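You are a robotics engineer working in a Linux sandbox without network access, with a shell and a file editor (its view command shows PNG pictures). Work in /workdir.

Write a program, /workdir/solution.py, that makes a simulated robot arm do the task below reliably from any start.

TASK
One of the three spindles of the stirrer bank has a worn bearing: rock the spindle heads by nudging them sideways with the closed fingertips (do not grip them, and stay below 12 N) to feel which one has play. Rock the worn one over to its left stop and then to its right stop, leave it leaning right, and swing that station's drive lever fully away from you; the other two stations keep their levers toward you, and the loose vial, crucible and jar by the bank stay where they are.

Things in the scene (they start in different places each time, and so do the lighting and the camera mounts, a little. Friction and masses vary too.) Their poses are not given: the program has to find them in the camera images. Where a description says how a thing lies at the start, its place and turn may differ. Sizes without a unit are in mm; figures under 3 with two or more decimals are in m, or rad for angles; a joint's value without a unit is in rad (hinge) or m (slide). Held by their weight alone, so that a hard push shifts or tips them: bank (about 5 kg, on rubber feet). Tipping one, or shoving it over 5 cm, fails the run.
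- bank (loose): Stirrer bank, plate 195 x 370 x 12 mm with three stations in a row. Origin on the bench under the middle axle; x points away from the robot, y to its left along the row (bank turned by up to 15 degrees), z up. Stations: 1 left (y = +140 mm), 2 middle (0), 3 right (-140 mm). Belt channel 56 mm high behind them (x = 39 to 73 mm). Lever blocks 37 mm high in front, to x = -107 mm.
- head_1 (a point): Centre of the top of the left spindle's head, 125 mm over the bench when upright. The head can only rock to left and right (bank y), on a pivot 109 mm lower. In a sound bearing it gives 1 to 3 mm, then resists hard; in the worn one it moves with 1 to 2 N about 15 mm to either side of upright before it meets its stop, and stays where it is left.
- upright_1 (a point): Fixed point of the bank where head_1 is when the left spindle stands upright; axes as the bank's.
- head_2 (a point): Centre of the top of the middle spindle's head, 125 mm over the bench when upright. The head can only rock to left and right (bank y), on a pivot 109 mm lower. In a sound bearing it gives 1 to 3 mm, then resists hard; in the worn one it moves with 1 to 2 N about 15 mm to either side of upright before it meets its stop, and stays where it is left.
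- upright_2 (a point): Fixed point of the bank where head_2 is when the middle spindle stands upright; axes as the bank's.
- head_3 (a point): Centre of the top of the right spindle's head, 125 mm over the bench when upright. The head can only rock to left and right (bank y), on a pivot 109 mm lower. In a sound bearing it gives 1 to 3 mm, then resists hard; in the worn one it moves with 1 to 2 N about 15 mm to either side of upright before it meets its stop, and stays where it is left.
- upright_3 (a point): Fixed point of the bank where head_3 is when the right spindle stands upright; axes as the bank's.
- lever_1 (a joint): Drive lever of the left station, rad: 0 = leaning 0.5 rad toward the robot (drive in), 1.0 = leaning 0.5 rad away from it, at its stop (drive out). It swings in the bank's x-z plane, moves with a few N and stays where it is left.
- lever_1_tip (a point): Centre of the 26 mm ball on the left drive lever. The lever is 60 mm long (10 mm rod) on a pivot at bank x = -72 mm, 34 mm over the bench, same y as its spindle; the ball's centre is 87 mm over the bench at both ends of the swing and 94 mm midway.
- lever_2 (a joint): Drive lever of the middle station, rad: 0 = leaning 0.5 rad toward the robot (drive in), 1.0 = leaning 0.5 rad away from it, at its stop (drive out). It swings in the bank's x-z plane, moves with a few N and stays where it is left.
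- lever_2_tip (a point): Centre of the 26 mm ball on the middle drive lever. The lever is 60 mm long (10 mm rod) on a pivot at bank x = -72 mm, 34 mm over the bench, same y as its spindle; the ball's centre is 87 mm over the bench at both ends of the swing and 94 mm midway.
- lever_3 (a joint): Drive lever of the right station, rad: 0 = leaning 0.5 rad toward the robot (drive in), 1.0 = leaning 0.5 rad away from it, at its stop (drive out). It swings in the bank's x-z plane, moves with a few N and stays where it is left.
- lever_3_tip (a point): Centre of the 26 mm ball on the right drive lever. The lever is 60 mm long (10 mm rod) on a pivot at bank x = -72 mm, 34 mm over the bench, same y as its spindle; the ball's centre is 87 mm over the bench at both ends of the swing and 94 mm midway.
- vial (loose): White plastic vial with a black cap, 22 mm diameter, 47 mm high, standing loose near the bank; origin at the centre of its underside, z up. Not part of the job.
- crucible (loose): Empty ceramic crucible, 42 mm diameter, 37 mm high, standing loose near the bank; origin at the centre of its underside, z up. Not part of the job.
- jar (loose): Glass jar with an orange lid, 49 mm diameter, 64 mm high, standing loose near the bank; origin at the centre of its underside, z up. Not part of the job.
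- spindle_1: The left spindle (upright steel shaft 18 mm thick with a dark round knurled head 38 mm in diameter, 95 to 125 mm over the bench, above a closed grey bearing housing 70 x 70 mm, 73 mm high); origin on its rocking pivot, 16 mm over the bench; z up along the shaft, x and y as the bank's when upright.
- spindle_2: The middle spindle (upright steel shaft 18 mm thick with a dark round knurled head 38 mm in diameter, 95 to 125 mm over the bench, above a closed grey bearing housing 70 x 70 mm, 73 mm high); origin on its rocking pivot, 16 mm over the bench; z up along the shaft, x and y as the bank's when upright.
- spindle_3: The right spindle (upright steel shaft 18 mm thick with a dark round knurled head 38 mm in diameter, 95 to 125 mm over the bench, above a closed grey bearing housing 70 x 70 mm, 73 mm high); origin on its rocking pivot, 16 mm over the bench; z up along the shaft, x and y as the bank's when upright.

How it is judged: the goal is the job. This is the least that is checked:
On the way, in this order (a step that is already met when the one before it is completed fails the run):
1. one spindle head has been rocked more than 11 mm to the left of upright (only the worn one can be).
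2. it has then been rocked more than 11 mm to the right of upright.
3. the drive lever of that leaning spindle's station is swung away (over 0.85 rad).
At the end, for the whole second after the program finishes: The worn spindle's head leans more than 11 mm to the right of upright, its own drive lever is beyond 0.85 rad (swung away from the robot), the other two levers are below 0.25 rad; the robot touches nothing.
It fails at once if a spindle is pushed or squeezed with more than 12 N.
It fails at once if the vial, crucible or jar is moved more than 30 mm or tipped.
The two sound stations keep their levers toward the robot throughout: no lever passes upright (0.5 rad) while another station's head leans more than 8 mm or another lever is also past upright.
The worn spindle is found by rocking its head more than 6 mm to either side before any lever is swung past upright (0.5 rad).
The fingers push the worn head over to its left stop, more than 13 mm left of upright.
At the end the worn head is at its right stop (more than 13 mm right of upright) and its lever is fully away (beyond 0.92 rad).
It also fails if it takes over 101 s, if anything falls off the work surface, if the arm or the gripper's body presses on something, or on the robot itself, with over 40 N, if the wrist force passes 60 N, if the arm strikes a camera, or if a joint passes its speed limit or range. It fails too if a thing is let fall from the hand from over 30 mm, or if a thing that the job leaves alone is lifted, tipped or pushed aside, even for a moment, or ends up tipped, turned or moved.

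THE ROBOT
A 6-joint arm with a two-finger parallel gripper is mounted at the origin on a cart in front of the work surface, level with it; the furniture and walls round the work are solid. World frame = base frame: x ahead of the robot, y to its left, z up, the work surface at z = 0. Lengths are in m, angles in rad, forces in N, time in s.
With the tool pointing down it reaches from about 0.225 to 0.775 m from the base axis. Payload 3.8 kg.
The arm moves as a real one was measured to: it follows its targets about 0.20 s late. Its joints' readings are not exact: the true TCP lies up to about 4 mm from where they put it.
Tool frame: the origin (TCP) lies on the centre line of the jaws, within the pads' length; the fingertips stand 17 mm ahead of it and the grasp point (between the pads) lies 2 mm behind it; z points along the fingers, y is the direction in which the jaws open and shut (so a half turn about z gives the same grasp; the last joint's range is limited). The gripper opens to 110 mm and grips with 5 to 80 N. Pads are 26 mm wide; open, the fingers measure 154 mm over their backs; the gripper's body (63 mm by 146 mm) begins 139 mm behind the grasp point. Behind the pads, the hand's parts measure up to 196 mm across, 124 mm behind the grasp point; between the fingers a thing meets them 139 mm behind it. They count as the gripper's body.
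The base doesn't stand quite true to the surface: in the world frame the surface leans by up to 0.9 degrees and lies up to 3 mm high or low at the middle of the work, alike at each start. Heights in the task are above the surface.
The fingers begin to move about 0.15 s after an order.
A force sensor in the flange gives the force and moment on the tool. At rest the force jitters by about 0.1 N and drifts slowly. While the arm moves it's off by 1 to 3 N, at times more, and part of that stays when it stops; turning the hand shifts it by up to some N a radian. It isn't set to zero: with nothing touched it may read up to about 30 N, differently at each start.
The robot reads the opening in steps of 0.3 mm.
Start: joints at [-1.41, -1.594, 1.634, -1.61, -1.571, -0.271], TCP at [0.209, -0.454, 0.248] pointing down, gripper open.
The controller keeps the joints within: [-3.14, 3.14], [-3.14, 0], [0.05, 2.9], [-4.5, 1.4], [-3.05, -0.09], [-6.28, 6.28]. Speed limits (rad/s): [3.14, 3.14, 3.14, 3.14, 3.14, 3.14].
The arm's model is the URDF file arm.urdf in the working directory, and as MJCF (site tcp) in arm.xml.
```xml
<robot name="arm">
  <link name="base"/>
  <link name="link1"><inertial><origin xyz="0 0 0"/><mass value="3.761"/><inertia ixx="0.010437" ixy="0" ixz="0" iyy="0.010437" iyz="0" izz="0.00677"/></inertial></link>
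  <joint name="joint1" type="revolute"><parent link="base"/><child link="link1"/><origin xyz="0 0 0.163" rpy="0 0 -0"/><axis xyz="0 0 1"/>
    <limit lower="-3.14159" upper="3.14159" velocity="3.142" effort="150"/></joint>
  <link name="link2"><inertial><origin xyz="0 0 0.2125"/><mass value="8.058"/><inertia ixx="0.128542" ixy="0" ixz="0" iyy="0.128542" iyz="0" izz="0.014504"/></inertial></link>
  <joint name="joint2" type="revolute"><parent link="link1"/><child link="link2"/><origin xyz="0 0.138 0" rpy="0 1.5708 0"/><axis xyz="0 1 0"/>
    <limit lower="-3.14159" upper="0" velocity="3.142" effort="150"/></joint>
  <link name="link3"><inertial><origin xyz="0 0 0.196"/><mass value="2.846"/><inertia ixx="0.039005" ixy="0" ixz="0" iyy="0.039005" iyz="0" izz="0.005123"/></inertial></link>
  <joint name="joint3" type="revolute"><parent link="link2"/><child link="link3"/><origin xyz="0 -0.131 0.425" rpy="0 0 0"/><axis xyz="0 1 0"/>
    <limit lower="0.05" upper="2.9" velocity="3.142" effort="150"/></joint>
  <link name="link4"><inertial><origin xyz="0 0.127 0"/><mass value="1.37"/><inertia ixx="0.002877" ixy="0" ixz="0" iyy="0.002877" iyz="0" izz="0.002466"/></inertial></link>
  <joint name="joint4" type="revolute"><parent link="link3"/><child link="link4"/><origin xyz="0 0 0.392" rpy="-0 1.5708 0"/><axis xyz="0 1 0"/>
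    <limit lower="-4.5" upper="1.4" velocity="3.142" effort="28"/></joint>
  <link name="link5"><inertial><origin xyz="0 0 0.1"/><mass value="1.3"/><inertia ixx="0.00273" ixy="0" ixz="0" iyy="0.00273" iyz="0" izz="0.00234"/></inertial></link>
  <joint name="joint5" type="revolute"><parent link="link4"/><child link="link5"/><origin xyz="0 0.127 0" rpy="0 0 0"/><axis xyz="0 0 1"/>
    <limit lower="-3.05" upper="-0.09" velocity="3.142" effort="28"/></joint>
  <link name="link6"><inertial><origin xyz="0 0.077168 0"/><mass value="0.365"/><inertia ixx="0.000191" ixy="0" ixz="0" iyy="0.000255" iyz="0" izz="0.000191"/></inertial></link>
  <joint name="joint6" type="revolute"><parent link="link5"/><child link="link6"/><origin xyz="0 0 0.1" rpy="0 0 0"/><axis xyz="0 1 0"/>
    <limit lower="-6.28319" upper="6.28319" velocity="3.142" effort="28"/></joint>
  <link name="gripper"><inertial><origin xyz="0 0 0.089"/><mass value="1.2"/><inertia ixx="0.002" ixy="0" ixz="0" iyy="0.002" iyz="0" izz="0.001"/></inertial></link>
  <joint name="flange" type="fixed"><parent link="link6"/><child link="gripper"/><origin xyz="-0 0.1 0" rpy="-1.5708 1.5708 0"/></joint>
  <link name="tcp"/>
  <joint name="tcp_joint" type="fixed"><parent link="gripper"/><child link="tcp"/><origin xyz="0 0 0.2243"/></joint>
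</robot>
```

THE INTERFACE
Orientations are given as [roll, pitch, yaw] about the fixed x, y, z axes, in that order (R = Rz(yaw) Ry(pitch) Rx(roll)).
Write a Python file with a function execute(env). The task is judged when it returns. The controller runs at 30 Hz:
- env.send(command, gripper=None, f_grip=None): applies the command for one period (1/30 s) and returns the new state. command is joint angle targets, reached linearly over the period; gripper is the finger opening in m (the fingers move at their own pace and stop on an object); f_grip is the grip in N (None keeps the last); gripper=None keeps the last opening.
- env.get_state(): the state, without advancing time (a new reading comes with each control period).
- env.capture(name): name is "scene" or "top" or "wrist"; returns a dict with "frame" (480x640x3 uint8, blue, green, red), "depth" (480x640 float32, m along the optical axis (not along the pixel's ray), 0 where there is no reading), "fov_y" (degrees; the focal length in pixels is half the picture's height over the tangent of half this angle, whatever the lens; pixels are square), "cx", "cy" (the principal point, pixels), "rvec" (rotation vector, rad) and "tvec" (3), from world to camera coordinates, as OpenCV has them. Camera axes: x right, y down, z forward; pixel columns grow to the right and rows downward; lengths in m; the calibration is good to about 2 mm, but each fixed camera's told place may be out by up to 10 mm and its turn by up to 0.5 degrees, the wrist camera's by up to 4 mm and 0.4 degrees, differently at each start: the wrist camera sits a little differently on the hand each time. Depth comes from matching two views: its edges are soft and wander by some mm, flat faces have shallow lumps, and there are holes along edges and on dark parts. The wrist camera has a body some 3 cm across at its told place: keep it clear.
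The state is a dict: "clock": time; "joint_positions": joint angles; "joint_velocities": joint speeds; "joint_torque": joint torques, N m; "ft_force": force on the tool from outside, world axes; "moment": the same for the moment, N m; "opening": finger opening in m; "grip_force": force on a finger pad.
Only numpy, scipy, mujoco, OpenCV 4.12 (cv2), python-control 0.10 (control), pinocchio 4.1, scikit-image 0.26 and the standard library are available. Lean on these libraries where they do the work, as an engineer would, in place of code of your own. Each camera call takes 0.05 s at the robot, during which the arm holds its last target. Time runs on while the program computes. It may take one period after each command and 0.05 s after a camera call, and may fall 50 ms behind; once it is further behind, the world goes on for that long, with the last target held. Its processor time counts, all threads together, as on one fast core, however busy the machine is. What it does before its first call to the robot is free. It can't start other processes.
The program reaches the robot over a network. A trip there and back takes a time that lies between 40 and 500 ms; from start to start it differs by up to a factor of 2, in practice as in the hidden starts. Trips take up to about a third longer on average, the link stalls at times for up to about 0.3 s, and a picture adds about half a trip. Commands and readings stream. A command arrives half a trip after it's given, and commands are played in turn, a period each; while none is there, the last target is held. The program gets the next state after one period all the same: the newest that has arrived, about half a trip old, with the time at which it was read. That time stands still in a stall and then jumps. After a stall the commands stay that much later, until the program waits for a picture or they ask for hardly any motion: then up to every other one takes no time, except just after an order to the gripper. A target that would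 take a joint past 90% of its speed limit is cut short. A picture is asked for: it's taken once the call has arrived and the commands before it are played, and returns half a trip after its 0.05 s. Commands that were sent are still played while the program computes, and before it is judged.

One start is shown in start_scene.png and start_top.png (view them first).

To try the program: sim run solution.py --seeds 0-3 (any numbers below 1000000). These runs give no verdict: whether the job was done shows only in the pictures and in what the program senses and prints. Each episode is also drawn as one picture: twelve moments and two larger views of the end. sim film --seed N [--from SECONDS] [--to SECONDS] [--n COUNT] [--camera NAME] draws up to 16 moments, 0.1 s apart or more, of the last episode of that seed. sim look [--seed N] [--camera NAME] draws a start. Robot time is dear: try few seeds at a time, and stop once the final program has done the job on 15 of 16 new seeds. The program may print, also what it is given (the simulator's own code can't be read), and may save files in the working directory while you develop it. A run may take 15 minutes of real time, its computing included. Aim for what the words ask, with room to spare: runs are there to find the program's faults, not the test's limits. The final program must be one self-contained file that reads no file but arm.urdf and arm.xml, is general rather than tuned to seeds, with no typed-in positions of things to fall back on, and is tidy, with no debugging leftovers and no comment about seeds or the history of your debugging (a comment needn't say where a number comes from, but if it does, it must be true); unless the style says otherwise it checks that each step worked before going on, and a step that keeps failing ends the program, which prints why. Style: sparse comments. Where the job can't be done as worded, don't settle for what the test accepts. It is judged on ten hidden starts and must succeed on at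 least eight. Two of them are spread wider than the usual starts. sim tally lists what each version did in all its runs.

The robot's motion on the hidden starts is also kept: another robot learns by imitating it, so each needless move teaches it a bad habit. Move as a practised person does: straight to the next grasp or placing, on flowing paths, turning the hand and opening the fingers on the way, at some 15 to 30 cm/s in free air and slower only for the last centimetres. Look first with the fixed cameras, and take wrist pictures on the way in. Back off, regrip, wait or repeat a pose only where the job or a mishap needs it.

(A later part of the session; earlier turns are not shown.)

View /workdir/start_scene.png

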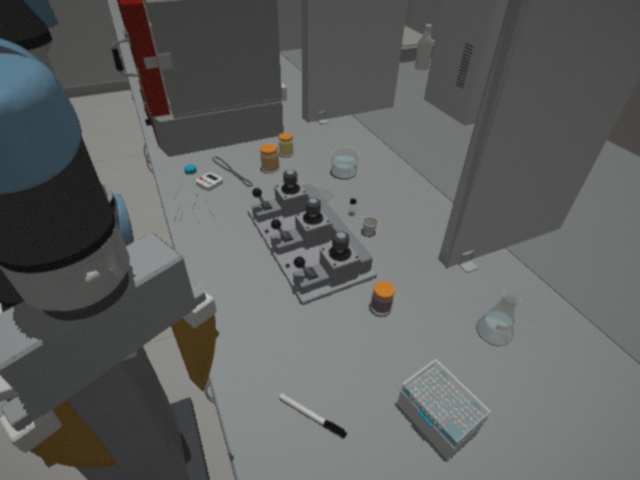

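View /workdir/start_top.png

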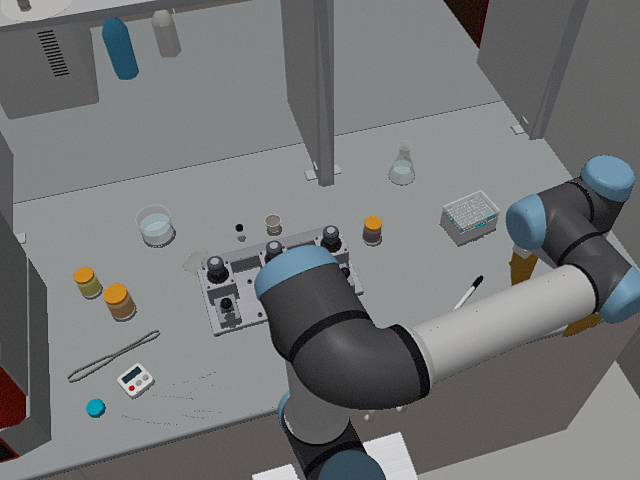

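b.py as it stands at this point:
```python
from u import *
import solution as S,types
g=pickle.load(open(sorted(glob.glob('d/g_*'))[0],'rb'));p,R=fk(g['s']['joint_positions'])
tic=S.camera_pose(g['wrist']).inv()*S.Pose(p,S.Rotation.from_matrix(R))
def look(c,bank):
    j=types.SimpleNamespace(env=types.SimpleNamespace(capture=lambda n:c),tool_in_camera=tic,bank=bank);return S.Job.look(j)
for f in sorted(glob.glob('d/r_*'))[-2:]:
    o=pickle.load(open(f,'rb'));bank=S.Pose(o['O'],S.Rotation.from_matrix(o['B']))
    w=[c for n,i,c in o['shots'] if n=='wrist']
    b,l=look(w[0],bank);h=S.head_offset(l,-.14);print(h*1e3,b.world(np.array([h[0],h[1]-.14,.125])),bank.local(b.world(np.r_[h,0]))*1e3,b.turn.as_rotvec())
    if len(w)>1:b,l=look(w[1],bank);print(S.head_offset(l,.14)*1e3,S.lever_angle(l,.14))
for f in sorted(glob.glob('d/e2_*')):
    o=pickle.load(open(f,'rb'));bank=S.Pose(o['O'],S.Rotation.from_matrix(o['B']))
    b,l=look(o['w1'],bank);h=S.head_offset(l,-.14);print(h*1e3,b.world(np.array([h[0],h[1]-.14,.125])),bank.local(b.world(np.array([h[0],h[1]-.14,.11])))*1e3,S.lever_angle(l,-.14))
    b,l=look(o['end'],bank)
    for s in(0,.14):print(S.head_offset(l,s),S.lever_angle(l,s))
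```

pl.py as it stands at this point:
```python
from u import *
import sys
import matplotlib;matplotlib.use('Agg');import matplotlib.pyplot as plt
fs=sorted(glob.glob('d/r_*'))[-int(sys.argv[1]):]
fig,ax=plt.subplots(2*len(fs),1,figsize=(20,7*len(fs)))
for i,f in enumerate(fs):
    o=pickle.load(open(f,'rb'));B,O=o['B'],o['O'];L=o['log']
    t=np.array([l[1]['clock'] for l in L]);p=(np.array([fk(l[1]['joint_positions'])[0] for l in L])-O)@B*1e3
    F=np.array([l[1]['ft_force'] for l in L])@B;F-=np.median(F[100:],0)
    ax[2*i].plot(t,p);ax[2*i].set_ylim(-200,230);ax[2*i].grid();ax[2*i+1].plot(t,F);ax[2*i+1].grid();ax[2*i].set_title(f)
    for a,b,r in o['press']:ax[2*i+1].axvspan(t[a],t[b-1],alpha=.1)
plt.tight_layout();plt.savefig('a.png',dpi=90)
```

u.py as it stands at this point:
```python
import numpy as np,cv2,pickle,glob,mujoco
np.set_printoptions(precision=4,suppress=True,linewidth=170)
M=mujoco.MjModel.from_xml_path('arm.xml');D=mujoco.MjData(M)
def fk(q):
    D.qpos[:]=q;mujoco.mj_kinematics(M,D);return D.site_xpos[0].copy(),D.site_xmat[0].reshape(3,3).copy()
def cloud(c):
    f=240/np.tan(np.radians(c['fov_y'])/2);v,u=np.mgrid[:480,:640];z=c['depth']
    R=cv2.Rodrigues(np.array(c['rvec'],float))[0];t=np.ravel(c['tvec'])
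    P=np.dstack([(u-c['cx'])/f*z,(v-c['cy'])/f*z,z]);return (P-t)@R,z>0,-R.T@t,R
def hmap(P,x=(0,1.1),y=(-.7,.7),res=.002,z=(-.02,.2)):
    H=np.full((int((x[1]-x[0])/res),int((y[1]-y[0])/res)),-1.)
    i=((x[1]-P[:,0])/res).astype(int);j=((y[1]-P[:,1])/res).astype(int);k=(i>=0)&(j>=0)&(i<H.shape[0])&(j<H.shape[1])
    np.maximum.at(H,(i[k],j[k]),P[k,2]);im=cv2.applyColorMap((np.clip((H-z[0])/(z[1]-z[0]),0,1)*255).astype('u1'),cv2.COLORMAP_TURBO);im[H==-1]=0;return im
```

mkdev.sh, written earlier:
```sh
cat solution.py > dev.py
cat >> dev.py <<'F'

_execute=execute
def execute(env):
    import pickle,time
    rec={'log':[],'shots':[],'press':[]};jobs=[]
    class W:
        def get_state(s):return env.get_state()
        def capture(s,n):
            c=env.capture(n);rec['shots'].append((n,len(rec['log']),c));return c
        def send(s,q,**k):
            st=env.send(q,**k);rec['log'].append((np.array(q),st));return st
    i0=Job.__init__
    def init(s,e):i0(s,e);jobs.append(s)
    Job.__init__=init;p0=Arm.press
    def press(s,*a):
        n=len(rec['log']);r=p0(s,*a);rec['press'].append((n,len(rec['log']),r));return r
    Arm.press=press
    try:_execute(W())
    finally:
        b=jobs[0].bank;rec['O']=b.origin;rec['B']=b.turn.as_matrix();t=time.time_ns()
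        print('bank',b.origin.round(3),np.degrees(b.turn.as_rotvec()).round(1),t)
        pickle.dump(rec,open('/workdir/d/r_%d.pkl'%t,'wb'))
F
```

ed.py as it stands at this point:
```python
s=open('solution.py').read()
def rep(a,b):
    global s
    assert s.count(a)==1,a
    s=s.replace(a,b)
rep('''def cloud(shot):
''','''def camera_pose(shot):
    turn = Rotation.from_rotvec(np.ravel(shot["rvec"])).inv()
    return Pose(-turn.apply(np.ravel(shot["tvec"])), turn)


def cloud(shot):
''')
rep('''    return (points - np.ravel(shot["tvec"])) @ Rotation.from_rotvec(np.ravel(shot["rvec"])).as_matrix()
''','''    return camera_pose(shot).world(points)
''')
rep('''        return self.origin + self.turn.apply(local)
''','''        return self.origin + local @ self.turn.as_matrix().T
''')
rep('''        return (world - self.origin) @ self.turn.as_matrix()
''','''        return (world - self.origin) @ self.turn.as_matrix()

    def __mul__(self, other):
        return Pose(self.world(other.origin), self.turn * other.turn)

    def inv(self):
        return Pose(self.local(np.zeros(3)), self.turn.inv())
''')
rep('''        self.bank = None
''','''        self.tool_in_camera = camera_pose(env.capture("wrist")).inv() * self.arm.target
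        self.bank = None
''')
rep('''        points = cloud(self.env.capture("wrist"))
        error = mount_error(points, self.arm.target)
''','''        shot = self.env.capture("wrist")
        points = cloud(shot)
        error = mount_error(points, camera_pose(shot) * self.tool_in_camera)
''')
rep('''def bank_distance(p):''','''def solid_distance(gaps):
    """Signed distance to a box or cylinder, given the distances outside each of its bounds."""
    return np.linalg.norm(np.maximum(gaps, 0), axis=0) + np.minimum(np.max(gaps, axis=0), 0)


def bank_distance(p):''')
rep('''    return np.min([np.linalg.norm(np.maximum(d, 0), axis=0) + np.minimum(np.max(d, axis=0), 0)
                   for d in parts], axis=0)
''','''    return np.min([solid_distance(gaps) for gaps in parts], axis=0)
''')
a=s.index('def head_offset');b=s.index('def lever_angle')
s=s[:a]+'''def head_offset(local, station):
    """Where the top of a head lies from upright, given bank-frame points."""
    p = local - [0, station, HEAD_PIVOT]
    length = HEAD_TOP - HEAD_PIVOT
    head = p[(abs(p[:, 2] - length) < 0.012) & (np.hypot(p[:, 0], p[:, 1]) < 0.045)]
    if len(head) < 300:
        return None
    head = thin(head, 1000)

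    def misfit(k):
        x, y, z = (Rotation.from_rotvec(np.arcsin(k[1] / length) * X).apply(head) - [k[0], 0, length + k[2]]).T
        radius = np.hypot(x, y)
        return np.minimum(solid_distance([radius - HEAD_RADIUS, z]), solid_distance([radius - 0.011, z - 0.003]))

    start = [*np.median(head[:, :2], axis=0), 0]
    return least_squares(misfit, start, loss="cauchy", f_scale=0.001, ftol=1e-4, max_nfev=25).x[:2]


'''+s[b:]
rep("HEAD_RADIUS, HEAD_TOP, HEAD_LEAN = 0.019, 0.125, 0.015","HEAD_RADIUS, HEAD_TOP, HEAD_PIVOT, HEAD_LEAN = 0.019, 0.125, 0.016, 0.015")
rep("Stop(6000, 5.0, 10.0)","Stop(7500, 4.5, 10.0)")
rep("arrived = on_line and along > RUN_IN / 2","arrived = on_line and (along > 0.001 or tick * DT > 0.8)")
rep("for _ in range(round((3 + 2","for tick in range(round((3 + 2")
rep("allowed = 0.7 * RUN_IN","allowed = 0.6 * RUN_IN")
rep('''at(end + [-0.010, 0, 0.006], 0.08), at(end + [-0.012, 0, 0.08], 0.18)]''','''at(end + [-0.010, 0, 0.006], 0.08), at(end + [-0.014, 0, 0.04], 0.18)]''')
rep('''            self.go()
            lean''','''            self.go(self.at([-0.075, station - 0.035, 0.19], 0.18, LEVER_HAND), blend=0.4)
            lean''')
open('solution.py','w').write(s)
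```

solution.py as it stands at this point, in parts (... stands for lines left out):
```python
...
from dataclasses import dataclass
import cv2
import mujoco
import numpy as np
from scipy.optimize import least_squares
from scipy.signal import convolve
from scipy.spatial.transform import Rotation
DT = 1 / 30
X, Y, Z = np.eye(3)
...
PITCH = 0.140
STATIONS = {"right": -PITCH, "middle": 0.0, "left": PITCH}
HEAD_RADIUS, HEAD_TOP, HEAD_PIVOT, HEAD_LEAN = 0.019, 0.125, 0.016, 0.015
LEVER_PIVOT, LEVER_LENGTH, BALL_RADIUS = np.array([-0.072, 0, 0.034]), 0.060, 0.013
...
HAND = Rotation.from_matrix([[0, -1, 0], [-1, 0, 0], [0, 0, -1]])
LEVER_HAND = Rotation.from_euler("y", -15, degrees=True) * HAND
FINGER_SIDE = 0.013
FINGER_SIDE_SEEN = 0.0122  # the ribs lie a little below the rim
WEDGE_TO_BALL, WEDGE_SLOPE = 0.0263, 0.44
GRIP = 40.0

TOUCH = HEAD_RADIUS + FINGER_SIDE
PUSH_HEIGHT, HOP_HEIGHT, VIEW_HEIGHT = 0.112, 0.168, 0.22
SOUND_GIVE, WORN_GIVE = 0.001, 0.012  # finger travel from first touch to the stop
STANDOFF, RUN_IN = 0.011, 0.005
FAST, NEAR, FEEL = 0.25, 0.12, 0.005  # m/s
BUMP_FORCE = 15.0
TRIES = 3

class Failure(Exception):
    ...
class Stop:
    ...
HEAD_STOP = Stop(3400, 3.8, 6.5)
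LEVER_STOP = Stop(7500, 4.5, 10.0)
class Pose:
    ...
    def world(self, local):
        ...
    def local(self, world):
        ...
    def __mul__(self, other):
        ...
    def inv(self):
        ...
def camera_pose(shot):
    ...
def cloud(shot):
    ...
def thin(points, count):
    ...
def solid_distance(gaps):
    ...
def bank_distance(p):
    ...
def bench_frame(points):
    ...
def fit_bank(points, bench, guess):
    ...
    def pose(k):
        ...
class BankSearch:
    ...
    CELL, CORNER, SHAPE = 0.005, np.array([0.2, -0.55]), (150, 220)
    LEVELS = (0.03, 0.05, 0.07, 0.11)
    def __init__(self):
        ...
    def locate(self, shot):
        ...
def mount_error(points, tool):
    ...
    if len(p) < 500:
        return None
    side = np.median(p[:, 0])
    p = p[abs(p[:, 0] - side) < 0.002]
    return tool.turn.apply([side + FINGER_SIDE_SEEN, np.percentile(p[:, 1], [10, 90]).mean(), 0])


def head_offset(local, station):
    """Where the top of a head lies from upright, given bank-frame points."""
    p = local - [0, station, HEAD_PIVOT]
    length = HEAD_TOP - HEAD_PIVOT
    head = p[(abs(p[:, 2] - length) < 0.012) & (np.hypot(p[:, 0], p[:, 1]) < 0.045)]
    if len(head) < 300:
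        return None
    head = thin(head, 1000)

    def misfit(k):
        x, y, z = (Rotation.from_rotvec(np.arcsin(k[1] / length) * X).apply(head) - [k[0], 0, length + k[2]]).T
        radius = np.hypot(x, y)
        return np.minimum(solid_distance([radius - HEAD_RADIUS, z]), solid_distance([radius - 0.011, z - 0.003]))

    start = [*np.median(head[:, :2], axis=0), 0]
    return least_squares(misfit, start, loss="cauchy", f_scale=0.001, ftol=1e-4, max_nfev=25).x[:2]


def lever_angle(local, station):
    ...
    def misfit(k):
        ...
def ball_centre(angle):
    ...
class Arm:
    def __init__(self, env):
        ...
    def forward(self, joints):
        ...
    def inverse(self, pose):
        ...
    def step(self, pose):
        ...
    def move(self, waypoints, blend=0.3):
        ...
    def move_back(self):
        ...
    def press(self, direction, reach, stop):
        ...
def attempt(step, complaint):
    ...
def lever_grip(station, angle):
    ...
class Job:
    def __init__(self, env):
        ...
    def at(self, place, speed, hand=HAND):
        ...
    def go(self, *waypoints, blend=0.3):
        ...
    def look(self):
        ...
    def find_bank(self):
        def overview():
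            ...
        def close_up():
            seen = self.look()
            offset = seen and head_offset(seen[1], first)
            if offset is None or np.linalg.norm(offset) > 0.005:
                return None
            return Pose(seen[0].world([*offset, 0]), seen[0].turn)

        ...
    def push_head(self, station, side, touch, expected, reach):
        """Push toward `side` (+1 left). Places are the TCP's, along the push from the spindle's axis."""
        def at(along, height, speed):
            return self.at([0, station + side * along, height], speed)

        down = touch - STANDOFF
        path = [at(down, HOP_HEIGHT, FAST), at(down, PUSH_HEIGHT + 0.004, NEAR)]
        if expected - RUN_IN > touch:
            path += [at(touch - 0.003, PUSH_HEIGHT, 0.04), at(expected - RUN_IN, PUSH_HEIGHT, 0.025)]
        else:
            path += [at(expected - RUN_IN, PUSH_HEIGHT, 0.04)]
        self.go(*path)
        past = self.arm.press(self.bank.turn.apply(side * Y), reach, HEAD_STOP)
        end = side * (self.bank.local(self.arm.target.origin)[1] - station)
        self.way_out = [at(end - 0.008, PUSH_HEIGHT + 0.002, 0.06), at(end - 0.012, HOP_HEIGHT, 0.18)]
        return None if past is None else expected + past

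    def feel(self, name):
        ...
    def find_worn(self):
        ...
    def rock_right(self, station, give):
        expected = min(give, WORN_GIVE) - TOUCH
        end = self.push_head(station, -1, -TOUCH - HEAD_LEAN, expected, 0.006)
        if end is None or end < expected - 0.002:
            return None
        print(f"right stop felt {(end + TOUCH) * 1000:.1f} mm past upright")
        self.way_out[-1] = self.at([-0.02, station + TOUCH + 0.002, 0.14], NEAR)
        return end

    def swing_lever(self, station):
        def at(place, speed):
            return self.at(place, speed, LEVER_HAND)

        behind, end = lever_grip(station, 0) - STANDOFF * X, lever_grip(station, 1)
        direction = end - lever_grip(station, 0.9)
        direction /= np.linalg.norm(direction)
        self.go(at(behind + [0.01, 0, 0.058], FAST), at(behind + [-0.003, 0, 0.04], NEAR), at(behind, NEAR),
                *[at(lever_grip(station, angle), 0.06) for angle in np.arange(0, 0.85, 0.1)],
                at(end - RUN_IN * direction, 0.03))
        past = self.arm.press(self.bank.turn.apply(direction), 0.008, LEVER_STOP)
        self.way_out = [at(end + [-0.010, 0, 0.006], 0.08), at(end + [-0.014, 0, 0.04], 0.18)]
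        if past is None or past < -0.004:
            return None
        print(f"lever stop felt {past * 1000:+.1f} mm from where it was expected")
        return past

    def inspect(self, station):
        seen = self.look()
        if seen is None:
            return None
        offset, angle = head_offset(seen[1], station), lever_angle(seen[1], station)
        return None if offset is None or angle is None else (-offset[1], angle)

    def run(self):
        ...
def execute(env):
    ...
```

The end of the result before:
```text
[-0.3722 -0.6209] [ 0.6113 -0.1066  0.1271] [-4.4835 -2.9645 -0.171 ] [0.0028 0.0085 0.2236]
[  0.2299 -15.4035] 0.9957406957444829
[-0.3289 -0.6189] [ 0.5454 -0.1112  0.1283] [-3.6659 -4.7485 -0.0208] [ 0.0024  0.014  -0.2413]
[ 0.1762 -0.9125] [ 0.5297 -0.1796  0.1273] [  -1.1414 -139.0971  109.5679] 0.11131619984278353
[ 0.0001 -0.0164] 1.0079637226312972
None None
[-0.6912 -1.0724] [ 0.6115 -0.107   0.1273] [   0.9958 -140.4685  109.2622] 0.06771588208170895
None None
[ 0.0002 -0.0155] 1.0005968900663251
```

```bash
cd /workdir; for b in 0.006 0.004; do sed -i -E "s/abs\(p\[:, 2\] - length\) < [0-9.]+/abs(p[:, 2] - length) < $b/" solution.py; python b.py; echo; done
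```

```text
[-0.0103 -0.5765] [ 0.6117 -0.1065  0.1271] [-4.1217 -2.9194 -0.171 ] [0.0028 0.0085 0.2236]
[  0.2254 -15.5659] 0.9957406957444829
[-0.6142 -0.6494] [ 0.5452 -0.1112  0.1283] [-3.9512 -4.7799 -0.0208] [ 0.0024  0.014  -0.2413]
[ 0.2272 -1.0247] [ 0.5297 -0.1798  0.1273] [  -1.0911 -139.2097  109.5674] 0.11131619984278353
[ 0.0002 -0.0165] 1.0079637226312972
None None
[-0.7165 -1.3993] [ 0.6116 -0.1073  0.1273] [   0.9662 -140.795   109.2611] 0.06771588208170895
None None
[ 0.0003 -0.0158] 1.0005968900663251

[-0.2406 -0.717 ] [ 0.6115 -0.1067  0.1271] [-4.3517 -3.0604 -0.171 ] [0.0028 0.0085 0.2236]
[  0.3589 -15.6487] 0.9957406957444829
[-0.4125 -1.2963] [ 0.5452 -0.1118  0.1283] [-3.7474 -5.4261 -0.0209] [ 0.0024  0.014  -0.2413]
[ 0.2257 -1.2511] [ 0.5297 -0.18    0.1273] [  -1.0942 -139.436   109.567 ] 0.11131619984278353
[ 0.0002 -0.0166] 1.0079637226312972
None None
[-0.586  -1.6763] [ 0.6118 -0.1076  0.1273] [   1.093  -141.0737  109.2589] 0.06771588208170895
None None
[ 0.0004 -0.016 ] 1.0005968900663251
```

```bash
cd /workdir; sed -i -E "s/abs\(p\[:, 2\] - length\) < [0-9.]+/abs(p[:, 2] - length) < 0.012/" solution.py; cat > ed2.py <<'E'
exec(open('ed.py').read().split("rep('''def cloud")[0])
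rep('''def head_offset(local, station):
    """Where the top of a head lies from upright, given bank-frame points."""
''','''def head_offset(local, station):
    """Where an upright head's top is seen from where it should be, given bank-frame points."""
    p = local - [0, station, HEAD_TOP + 0.001]
    top = p[(abs(p[:, 2]) < 0.005) & (np.hypot(p[:, 0], p[:, 1]) < 0.04)]
    return top[:, :2].mean(0) if len(top) > 300 else None


def head_lean(local, station):
    """How far a head leans to the left."""
''')
rep("max_nfev=25).x[:2]","max_nfev=25).x[1]")
rep('''        offset, angle = head_offset(seen[1], station), lever_angle(seen[1], station)
        return None if offset is None or angle is None else (-offset[1], angle)''','''        lean, angle = head_lean(seen[1], station), lever_angle(seen[1], station)
        return None if lean is None or angle is None else (-lean, angle)''')
rep("Pose(seen[0].world([*offset, 0]), seen[0].turn)","Pose(seen[0].world(np.r_[offset, 0]), seen[0].turn)")
open('solution.py','w').write(s)
E
python ed2.py; sh mkdev.sh; sim run dev.py --seeds 0-3; python pl.py 4
```

View /workdir/a.png

```text
seed 0: ran (24.37 s, 0.16 s of it while the program computed)
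  peaks (forces smoothed over 0.04 s; joint_speed as a share of its limit): {'wrist_N': 13.53, 'joint_speed': 0.34}
  printed:
    right head gave 1.5 mm
    middle head gave 12.9 mm
    right stop felt 13.1 mm past upright
    lever stop felt +2.2 mm from where it was expected
    middle head leans 16.0 mm right, its lever is at 1.00 rad
    done
    bank [0.579 0.026 0.003] [  0.1   0.8 -13.9] 1799218829006786513
seed 1: ran (29.28 s, 0.33 s of it while the program computed)
  peaks (forces smoothed over 0.04 s; joint_speed as a share of its limit): {'wrist_N': 13.85, 'joint_speed': 0.34}
  printed:
    right head gave 1.8 mm
    middle head gave 2.0 mm
    left head gave 13.4 mm
    right stop felt 12.6 mm past upright
    lever stop felt +0.4 mm from where it was expected
    left head leans 15.3 mm right, its lever is at 1.00 rad
    done
    bank [0.58  0.031 0.003] [ 0.2  0.5 12.5] 1799218837479398452
seed 2: ran (23.95 s, 0.26 s of it while the program computed)
  peaks (forces smoothed over 0.04 s; joint_speed as a share of its limit): {'wrist_N': 14.12, 'joint_speed': 0.35}
  printed:
    right head gave 0.9 mm
    middle head gave 12.4 mm
    right stop felt 13.3 mm past upright
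    lever stop felt -0.8 mm from where it was expected
    middle head leans 15.7 mm right, its lever is at 1.00 rad
    done
    bank [ 0.56  -0.041  0.002] [  0.1   0.3 -12.2] 1799218830155028361
seed 3: ran (22.43 s, 0.25 s of it while the program computed)
  peaks (forces smoothed over 0.04 s; joint_speed as a share of its limit): {'wrist_N': 13.5, 'joint_speed': 0.32}
  printed:
    right head gave 12.2 mm
    right stop felt 14.1 mm past upright
    lever stop felt +2.8 mm from where it was expected
    right head leans 15.4 mm right, its lever is at 1.01 rad
    done
    bank [0.583 0.005 0.004] [0.1 0.6 2.1] 1799218825516487611
seed 0 drawn, picture: /workdir/pics/film_14_0.png
seed 1 drawn, picture: /workdir/pics/film_14_1.png
seed 2 drawn, picture: /workdir/pics/film_14_2.png
seed 3 drawn, picture: /workdir/pics/film_14_3.png
4 run
```

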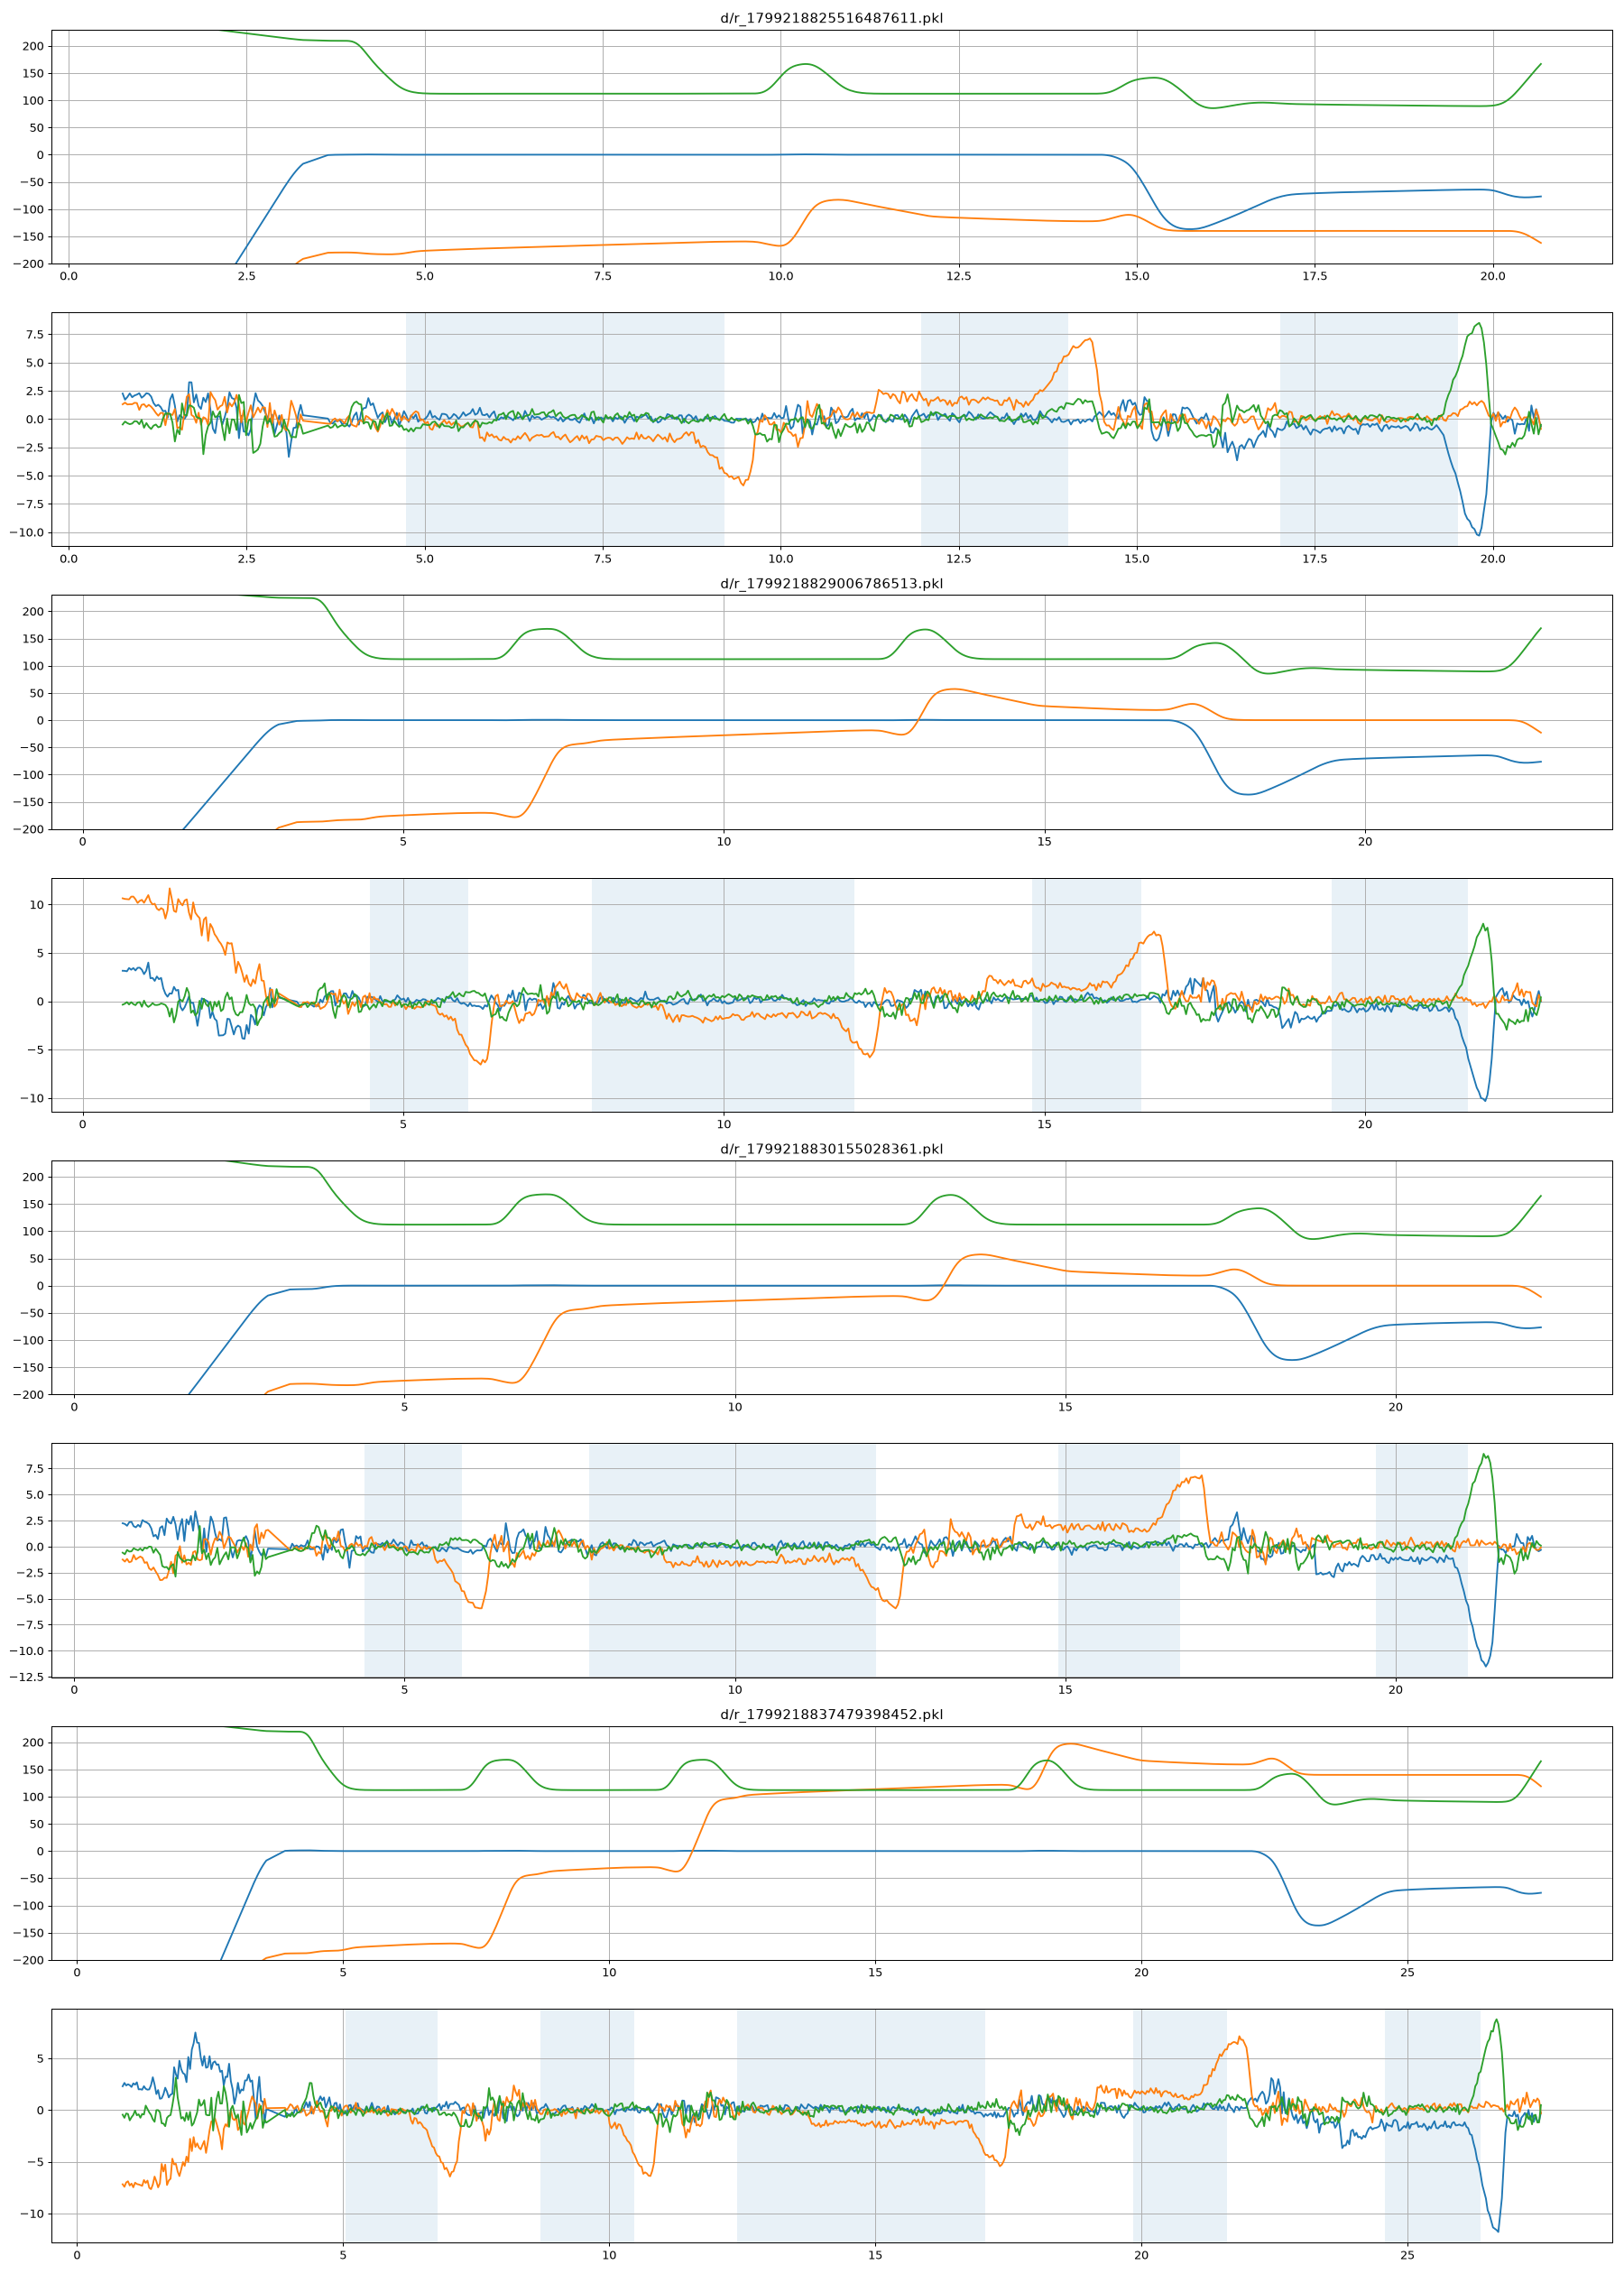

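```bash
cd /workdir; cat > st.py <<'E'
from u import *
import sys,types,solution as S
fs=sorted(glob.glob('d/r_*'))[-int(sys.argv[1]):]
zz=np.arange(.017,-.06,-.002);G=np.array([(x,u*max(.0113-.41*z,.002),z) for z in zz for u in(-1,-.5,0,.5,1) for x in np.linspace(-.013,.013,7)])
def head(P,s,lean):
    p=S.Rotation.from_rotvec([np.arcsin(lean/.109),0,0]).apply(P-(0,s,.016))
    return S.solid_distance([np.hypot(p[:,0],p[:,1])-.019,abs(p[:,2]-.0955)-.0165]).min()
for f in fs:
    o=pickle.load(open(f,'rb'));B,O=o['B'],o['O'];L=o['log'];pr=o['press'];n=len(pr)-2;w=[-.14,0,.14][n-1]
    F=np.array([l[1]['ft_force'] for l in L])@B;pk=[]
    for a,b,r in pr:
        z=np.median(F[min(b+22,len(F)-4):b+30],0) if len(pk)>=n else np.median(F[a:a+10],0)
        pk.append(np.linalg.norm(F[b-5:b+20]-z,axis=1).max())
    hop=1;lev=1;ball=1
    for i,l in enumerate(L):
        p,R=fk(l[1]['joint_positions']);P=(G@R.T+p-O)@B;z=((p-O)@B)[2]
        lean=0 if i<pr[n-1][0] else .015 if i<pr[n][0] else -.015
        if z>.125:hop=min(hop,*[head(P,s,lean if s==w else 0) for s in(-.14,0,.14)])
        if i>pr[n+1][0]-20:lev=min(lev,head(P,w,-.015))
        if i<pr[n+1][0] and z>.092 and (i<pr[n][1]+50):ball=min(ball,np.linalg.norm(P-S.ball_centre(.12)-(0,w,0),axis=1).min()-.013)
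    ws=[c for k,i,c in o['shots'] if k=='wrist'];p,R=fk(L[0][1]['joint_positions'])
    j=types.SimpleNamespace(env=types.SimpleNamespace(capture=lambda n:ws[1]),tool_in_camera=S.camera_pose(ws[0]).inv()*S.Pose(p,S.Rotation.from_matrix(R)),bank=S.Pose(O,S.Rotation.from_matrix(B)))
    b,l=S.Job.look(j);t=np.array([x[1]['clock'] for x in L])
    print(f[-9:-4],'worn',n,'peaks',np.round(pk,1),'clear hop/lev/ball',np.round(np.array([hop,lev,ball])*1e3,1),'head',(S.head_offset(l,-.14)*1e3).round(1),'lever0 %.2f'%S.lever_angle(l,-.14),'shots',len(o['shots']),'q3max %.2f'%max(x[0][2] for x in L))
E
python st.py 4; sim film --seed 2 --from 17 --to 23.5 --n 12
```

```text
87611 worn 1 peaks [ 5.9  7.5 14.3] clear hop/lev/ball [ 6.5 29.5 21.1] head [0.1 1. ] lever0 0.01 shots 4 q3max 2.24
86513 worn 2 peaks [ 6.5  5.9  7.2 14.2] clear hop/lev/ball [ 4.8 30.1 20.5] head [0.7 0.9] lever0 0.05 shots 4 q3max 2.29
28361 worn 2 peaks [ 6.   5.8  6.8 15. ] clear hop/lev/ball [ 5.3 32.8 20.9] head [0.5 1.1] lever0 0.11 shots 4 q3max 2.37
98452 worn 3 peaks [ 6.5  6.4  5.7  7.3 14.7] clear hop/lev/ball [ 4.6 31.7 21. ] head [0.7 0.3] lever0 0.08 shots 4 q3max 2.34
picture: /workdir/pics/part_0_2.png
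```

View /workdir/pics/part_0_2.png

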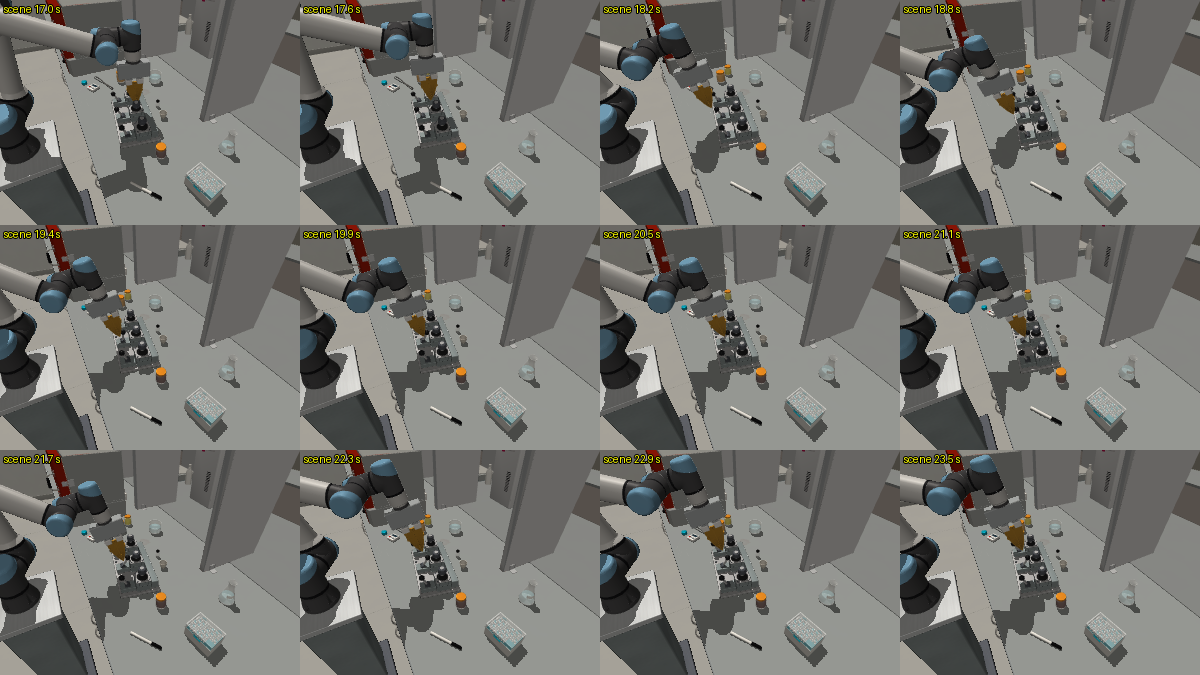

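```bash
cd /workdir; cat > ed2.py <<'E'
exec(open('ed.py').read().split("rep('''def cloud")[0])
rep("[at(end - 0.008, PUSH_HEIGHT + 0.002, 0.06), at(end - 0.012, HOP_HEIGHT, 0.18)]","[at(end - 0.009, PUSH_HEIGHT + 0.002, 0.06), at(end - 0.014, HOP_HEIGHT, 0.18)]")
rep('''        if past is None or past < -0.004:
            return None
        print(f"lever stop felt''','''        if past is not None:
            print(f"lever stop felt''')
rep("end < expected - 0.002","end < expected - 0.003")
rep("0.112, 0.168, 0.22","0.112, 0.170, 0.22")
open('solution.py','w').write(s)
E
python ed2.py; sh mkdev.sh; sim run dev.py --seeds 4-9 | grep -v drawn; python st.py 6
```

```text
seed 4: ran (29.35 s, 0.29 s of it while the program computed)
  peaks (forces smoothed over 0.04 s; joint_speed as a share of its limit): {'wrist_N': 11.98, 'joint_speed': 0.37}
  printed:
    right head gave 1.2 mm
    middle head gave 1.6 mm
    left head gave 13.1 mm
    right stop felt 12.9 mm past upright
    lever stop felt +0.8 mm from where it was expected
    left head leans 15.3 mm right, its lever is at 1.00 rad
    done
    bank [ 0.605  0.014 -0.001] [  0.1   0.6 -12. ] 1799218955671080873
seed 5: ran (26.72 s, 0.23 s of it while the program computed)
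  peaks (forces smoothed over 0.04 s; joint_speed as a share of its limit): {'wrist_N': 12.94, 'joint_speed': 0.39}
  printed:
    right head gave 1.5 mm
    middle head gave 12.7 mm
    right stop felt 13.3 mm past upright
    lever stop felt -0.3 mm from where it was expected
    middle head leans 15.9 mm right, its lever is at 1.00 rad
    done
    bank [ 0.672 -0.026  0.   ] [ 0.2  0.4 -6.8] 1799218949969315069
seed 6: ran (25.59 s, 0.25 s of it while the program computed)
  peaks (forces smoothed over 0.04 s; joint_speed as a share of its limit): {'wrist_N': 14.79, 'joint_speed': 0.42}
  printed:
    right head gave 1.4 mm
    middle head gave 12.8 mm
    right stop felt 13.4 mm past upright
    lever stop felt +2.2 mm from where it was expected
    middle head leans 15.7 mm right, its lever is at 0.99 rad
    done
    bank [ 0.542 -0.101  0.005] [ 0.   0.6 -3.6] 1799218948839810309
seed 7: ran (23.02 s, 0.27 s of it while the program computed)
  peaks (forces smoothed over 0.04 s; joint_speed as a share of its limit): {'wrist_N': 13.13, 'joint_speed': 0.38}
  printed:
    right head gave 13.0 mm
    right stop felt 13.1 mm past upright
    lever stop felt +1.1 mm from where it was expected
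    right head leans 15.8 mm right, its lever is at 1.00 rad
    done
    bank [ 0.672 -0.001  0.002] [-0.   0.4 -7.8] 1799218945922508832
seed 8: ran (24.01 s, 0.15 s of it while the program computed)
  peaks (forces smoothed over 0.04 s; joint_speed as a share of its limit): {'wrist_N': 13.07, 'joint_speed': 0.37}
  printed:
    right head gave 1.2 mm
    middle head gave 12.5 mm
    right stop felt 13.4 mm past upright
    lever stop felt -0.6 mm from where it was expected
    middle head leans 15.6 mm right, its lever is at 1.01 rad
    done
    bank [ 0.678 -0.044  0.002] [0.2 0.2 7.6] 1799218985525103329
seed 9: ran (28.0 s, 0.29 s of it while the program computed)
  peaks (forces smoothed over 0.04 s; joint_speed as a share of its limit): {'wrist_N': 13.22, 'joint_speed': 0.36}
  printed:
    right head gave -0.1 mm
    middle head gave 0.1 mm
    left head gave 11.6 mm
    right stop felt 14.8 mm past upright
    lever stop felt -0.3 mm from where it was expected
    left head leans 15.5 mm right, its lever is at 1.00 rad
    done
    bank [ 0.626 -0.04   0.003] [0.4 0.4 7.6] 1799218997153322706
6 run
08832 worn 1 peaks [ 5.3  6.7 13.8] clear hop/lev/ball [ 7.6 31.  21.2] head [0.7 0.7] lever0 0.00 shots 4 q3max 2.13
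10309 worn 2 peaks [ 6.3  5.5  7.5 15.4] clear hop/lev/ball [ 6.  30.  21.3] head [0.8 1. ] lever0 0.04 shots 4 q3max 2.37
15069 worn 2 peaks [ 7.   5.8  6.9 14.6] clear hop/lev/ball [ 6.3 32.4 21.2] head [0.9 0.7] lever0 -0.00 shots 4 q3max 2.12
80873 worn 3 peaks [ 7.   7.1  6.4  6.6 13.5] clear hop/lev/ball [ 5.6 31.4 21. ] head [0.4 0.5] lever0 0.08 shots 4 q3max 2.09
03329 worn 2 peaks [ 6.3  5.4  6.2 13.9] clear hop/lev/ball [ 6.  32.7 20.7] head [1.  1.1] lever0 0.03 shots 4 q3max 2.08
22706 worn 3 peaks [ 6.5  6.   5.6  6.9 14.7] clear hop/lev/ball [ 7.1 32.3 21. ] head [0.6 1.3] lever0 0.08 shots 4 q3max 2.25
```

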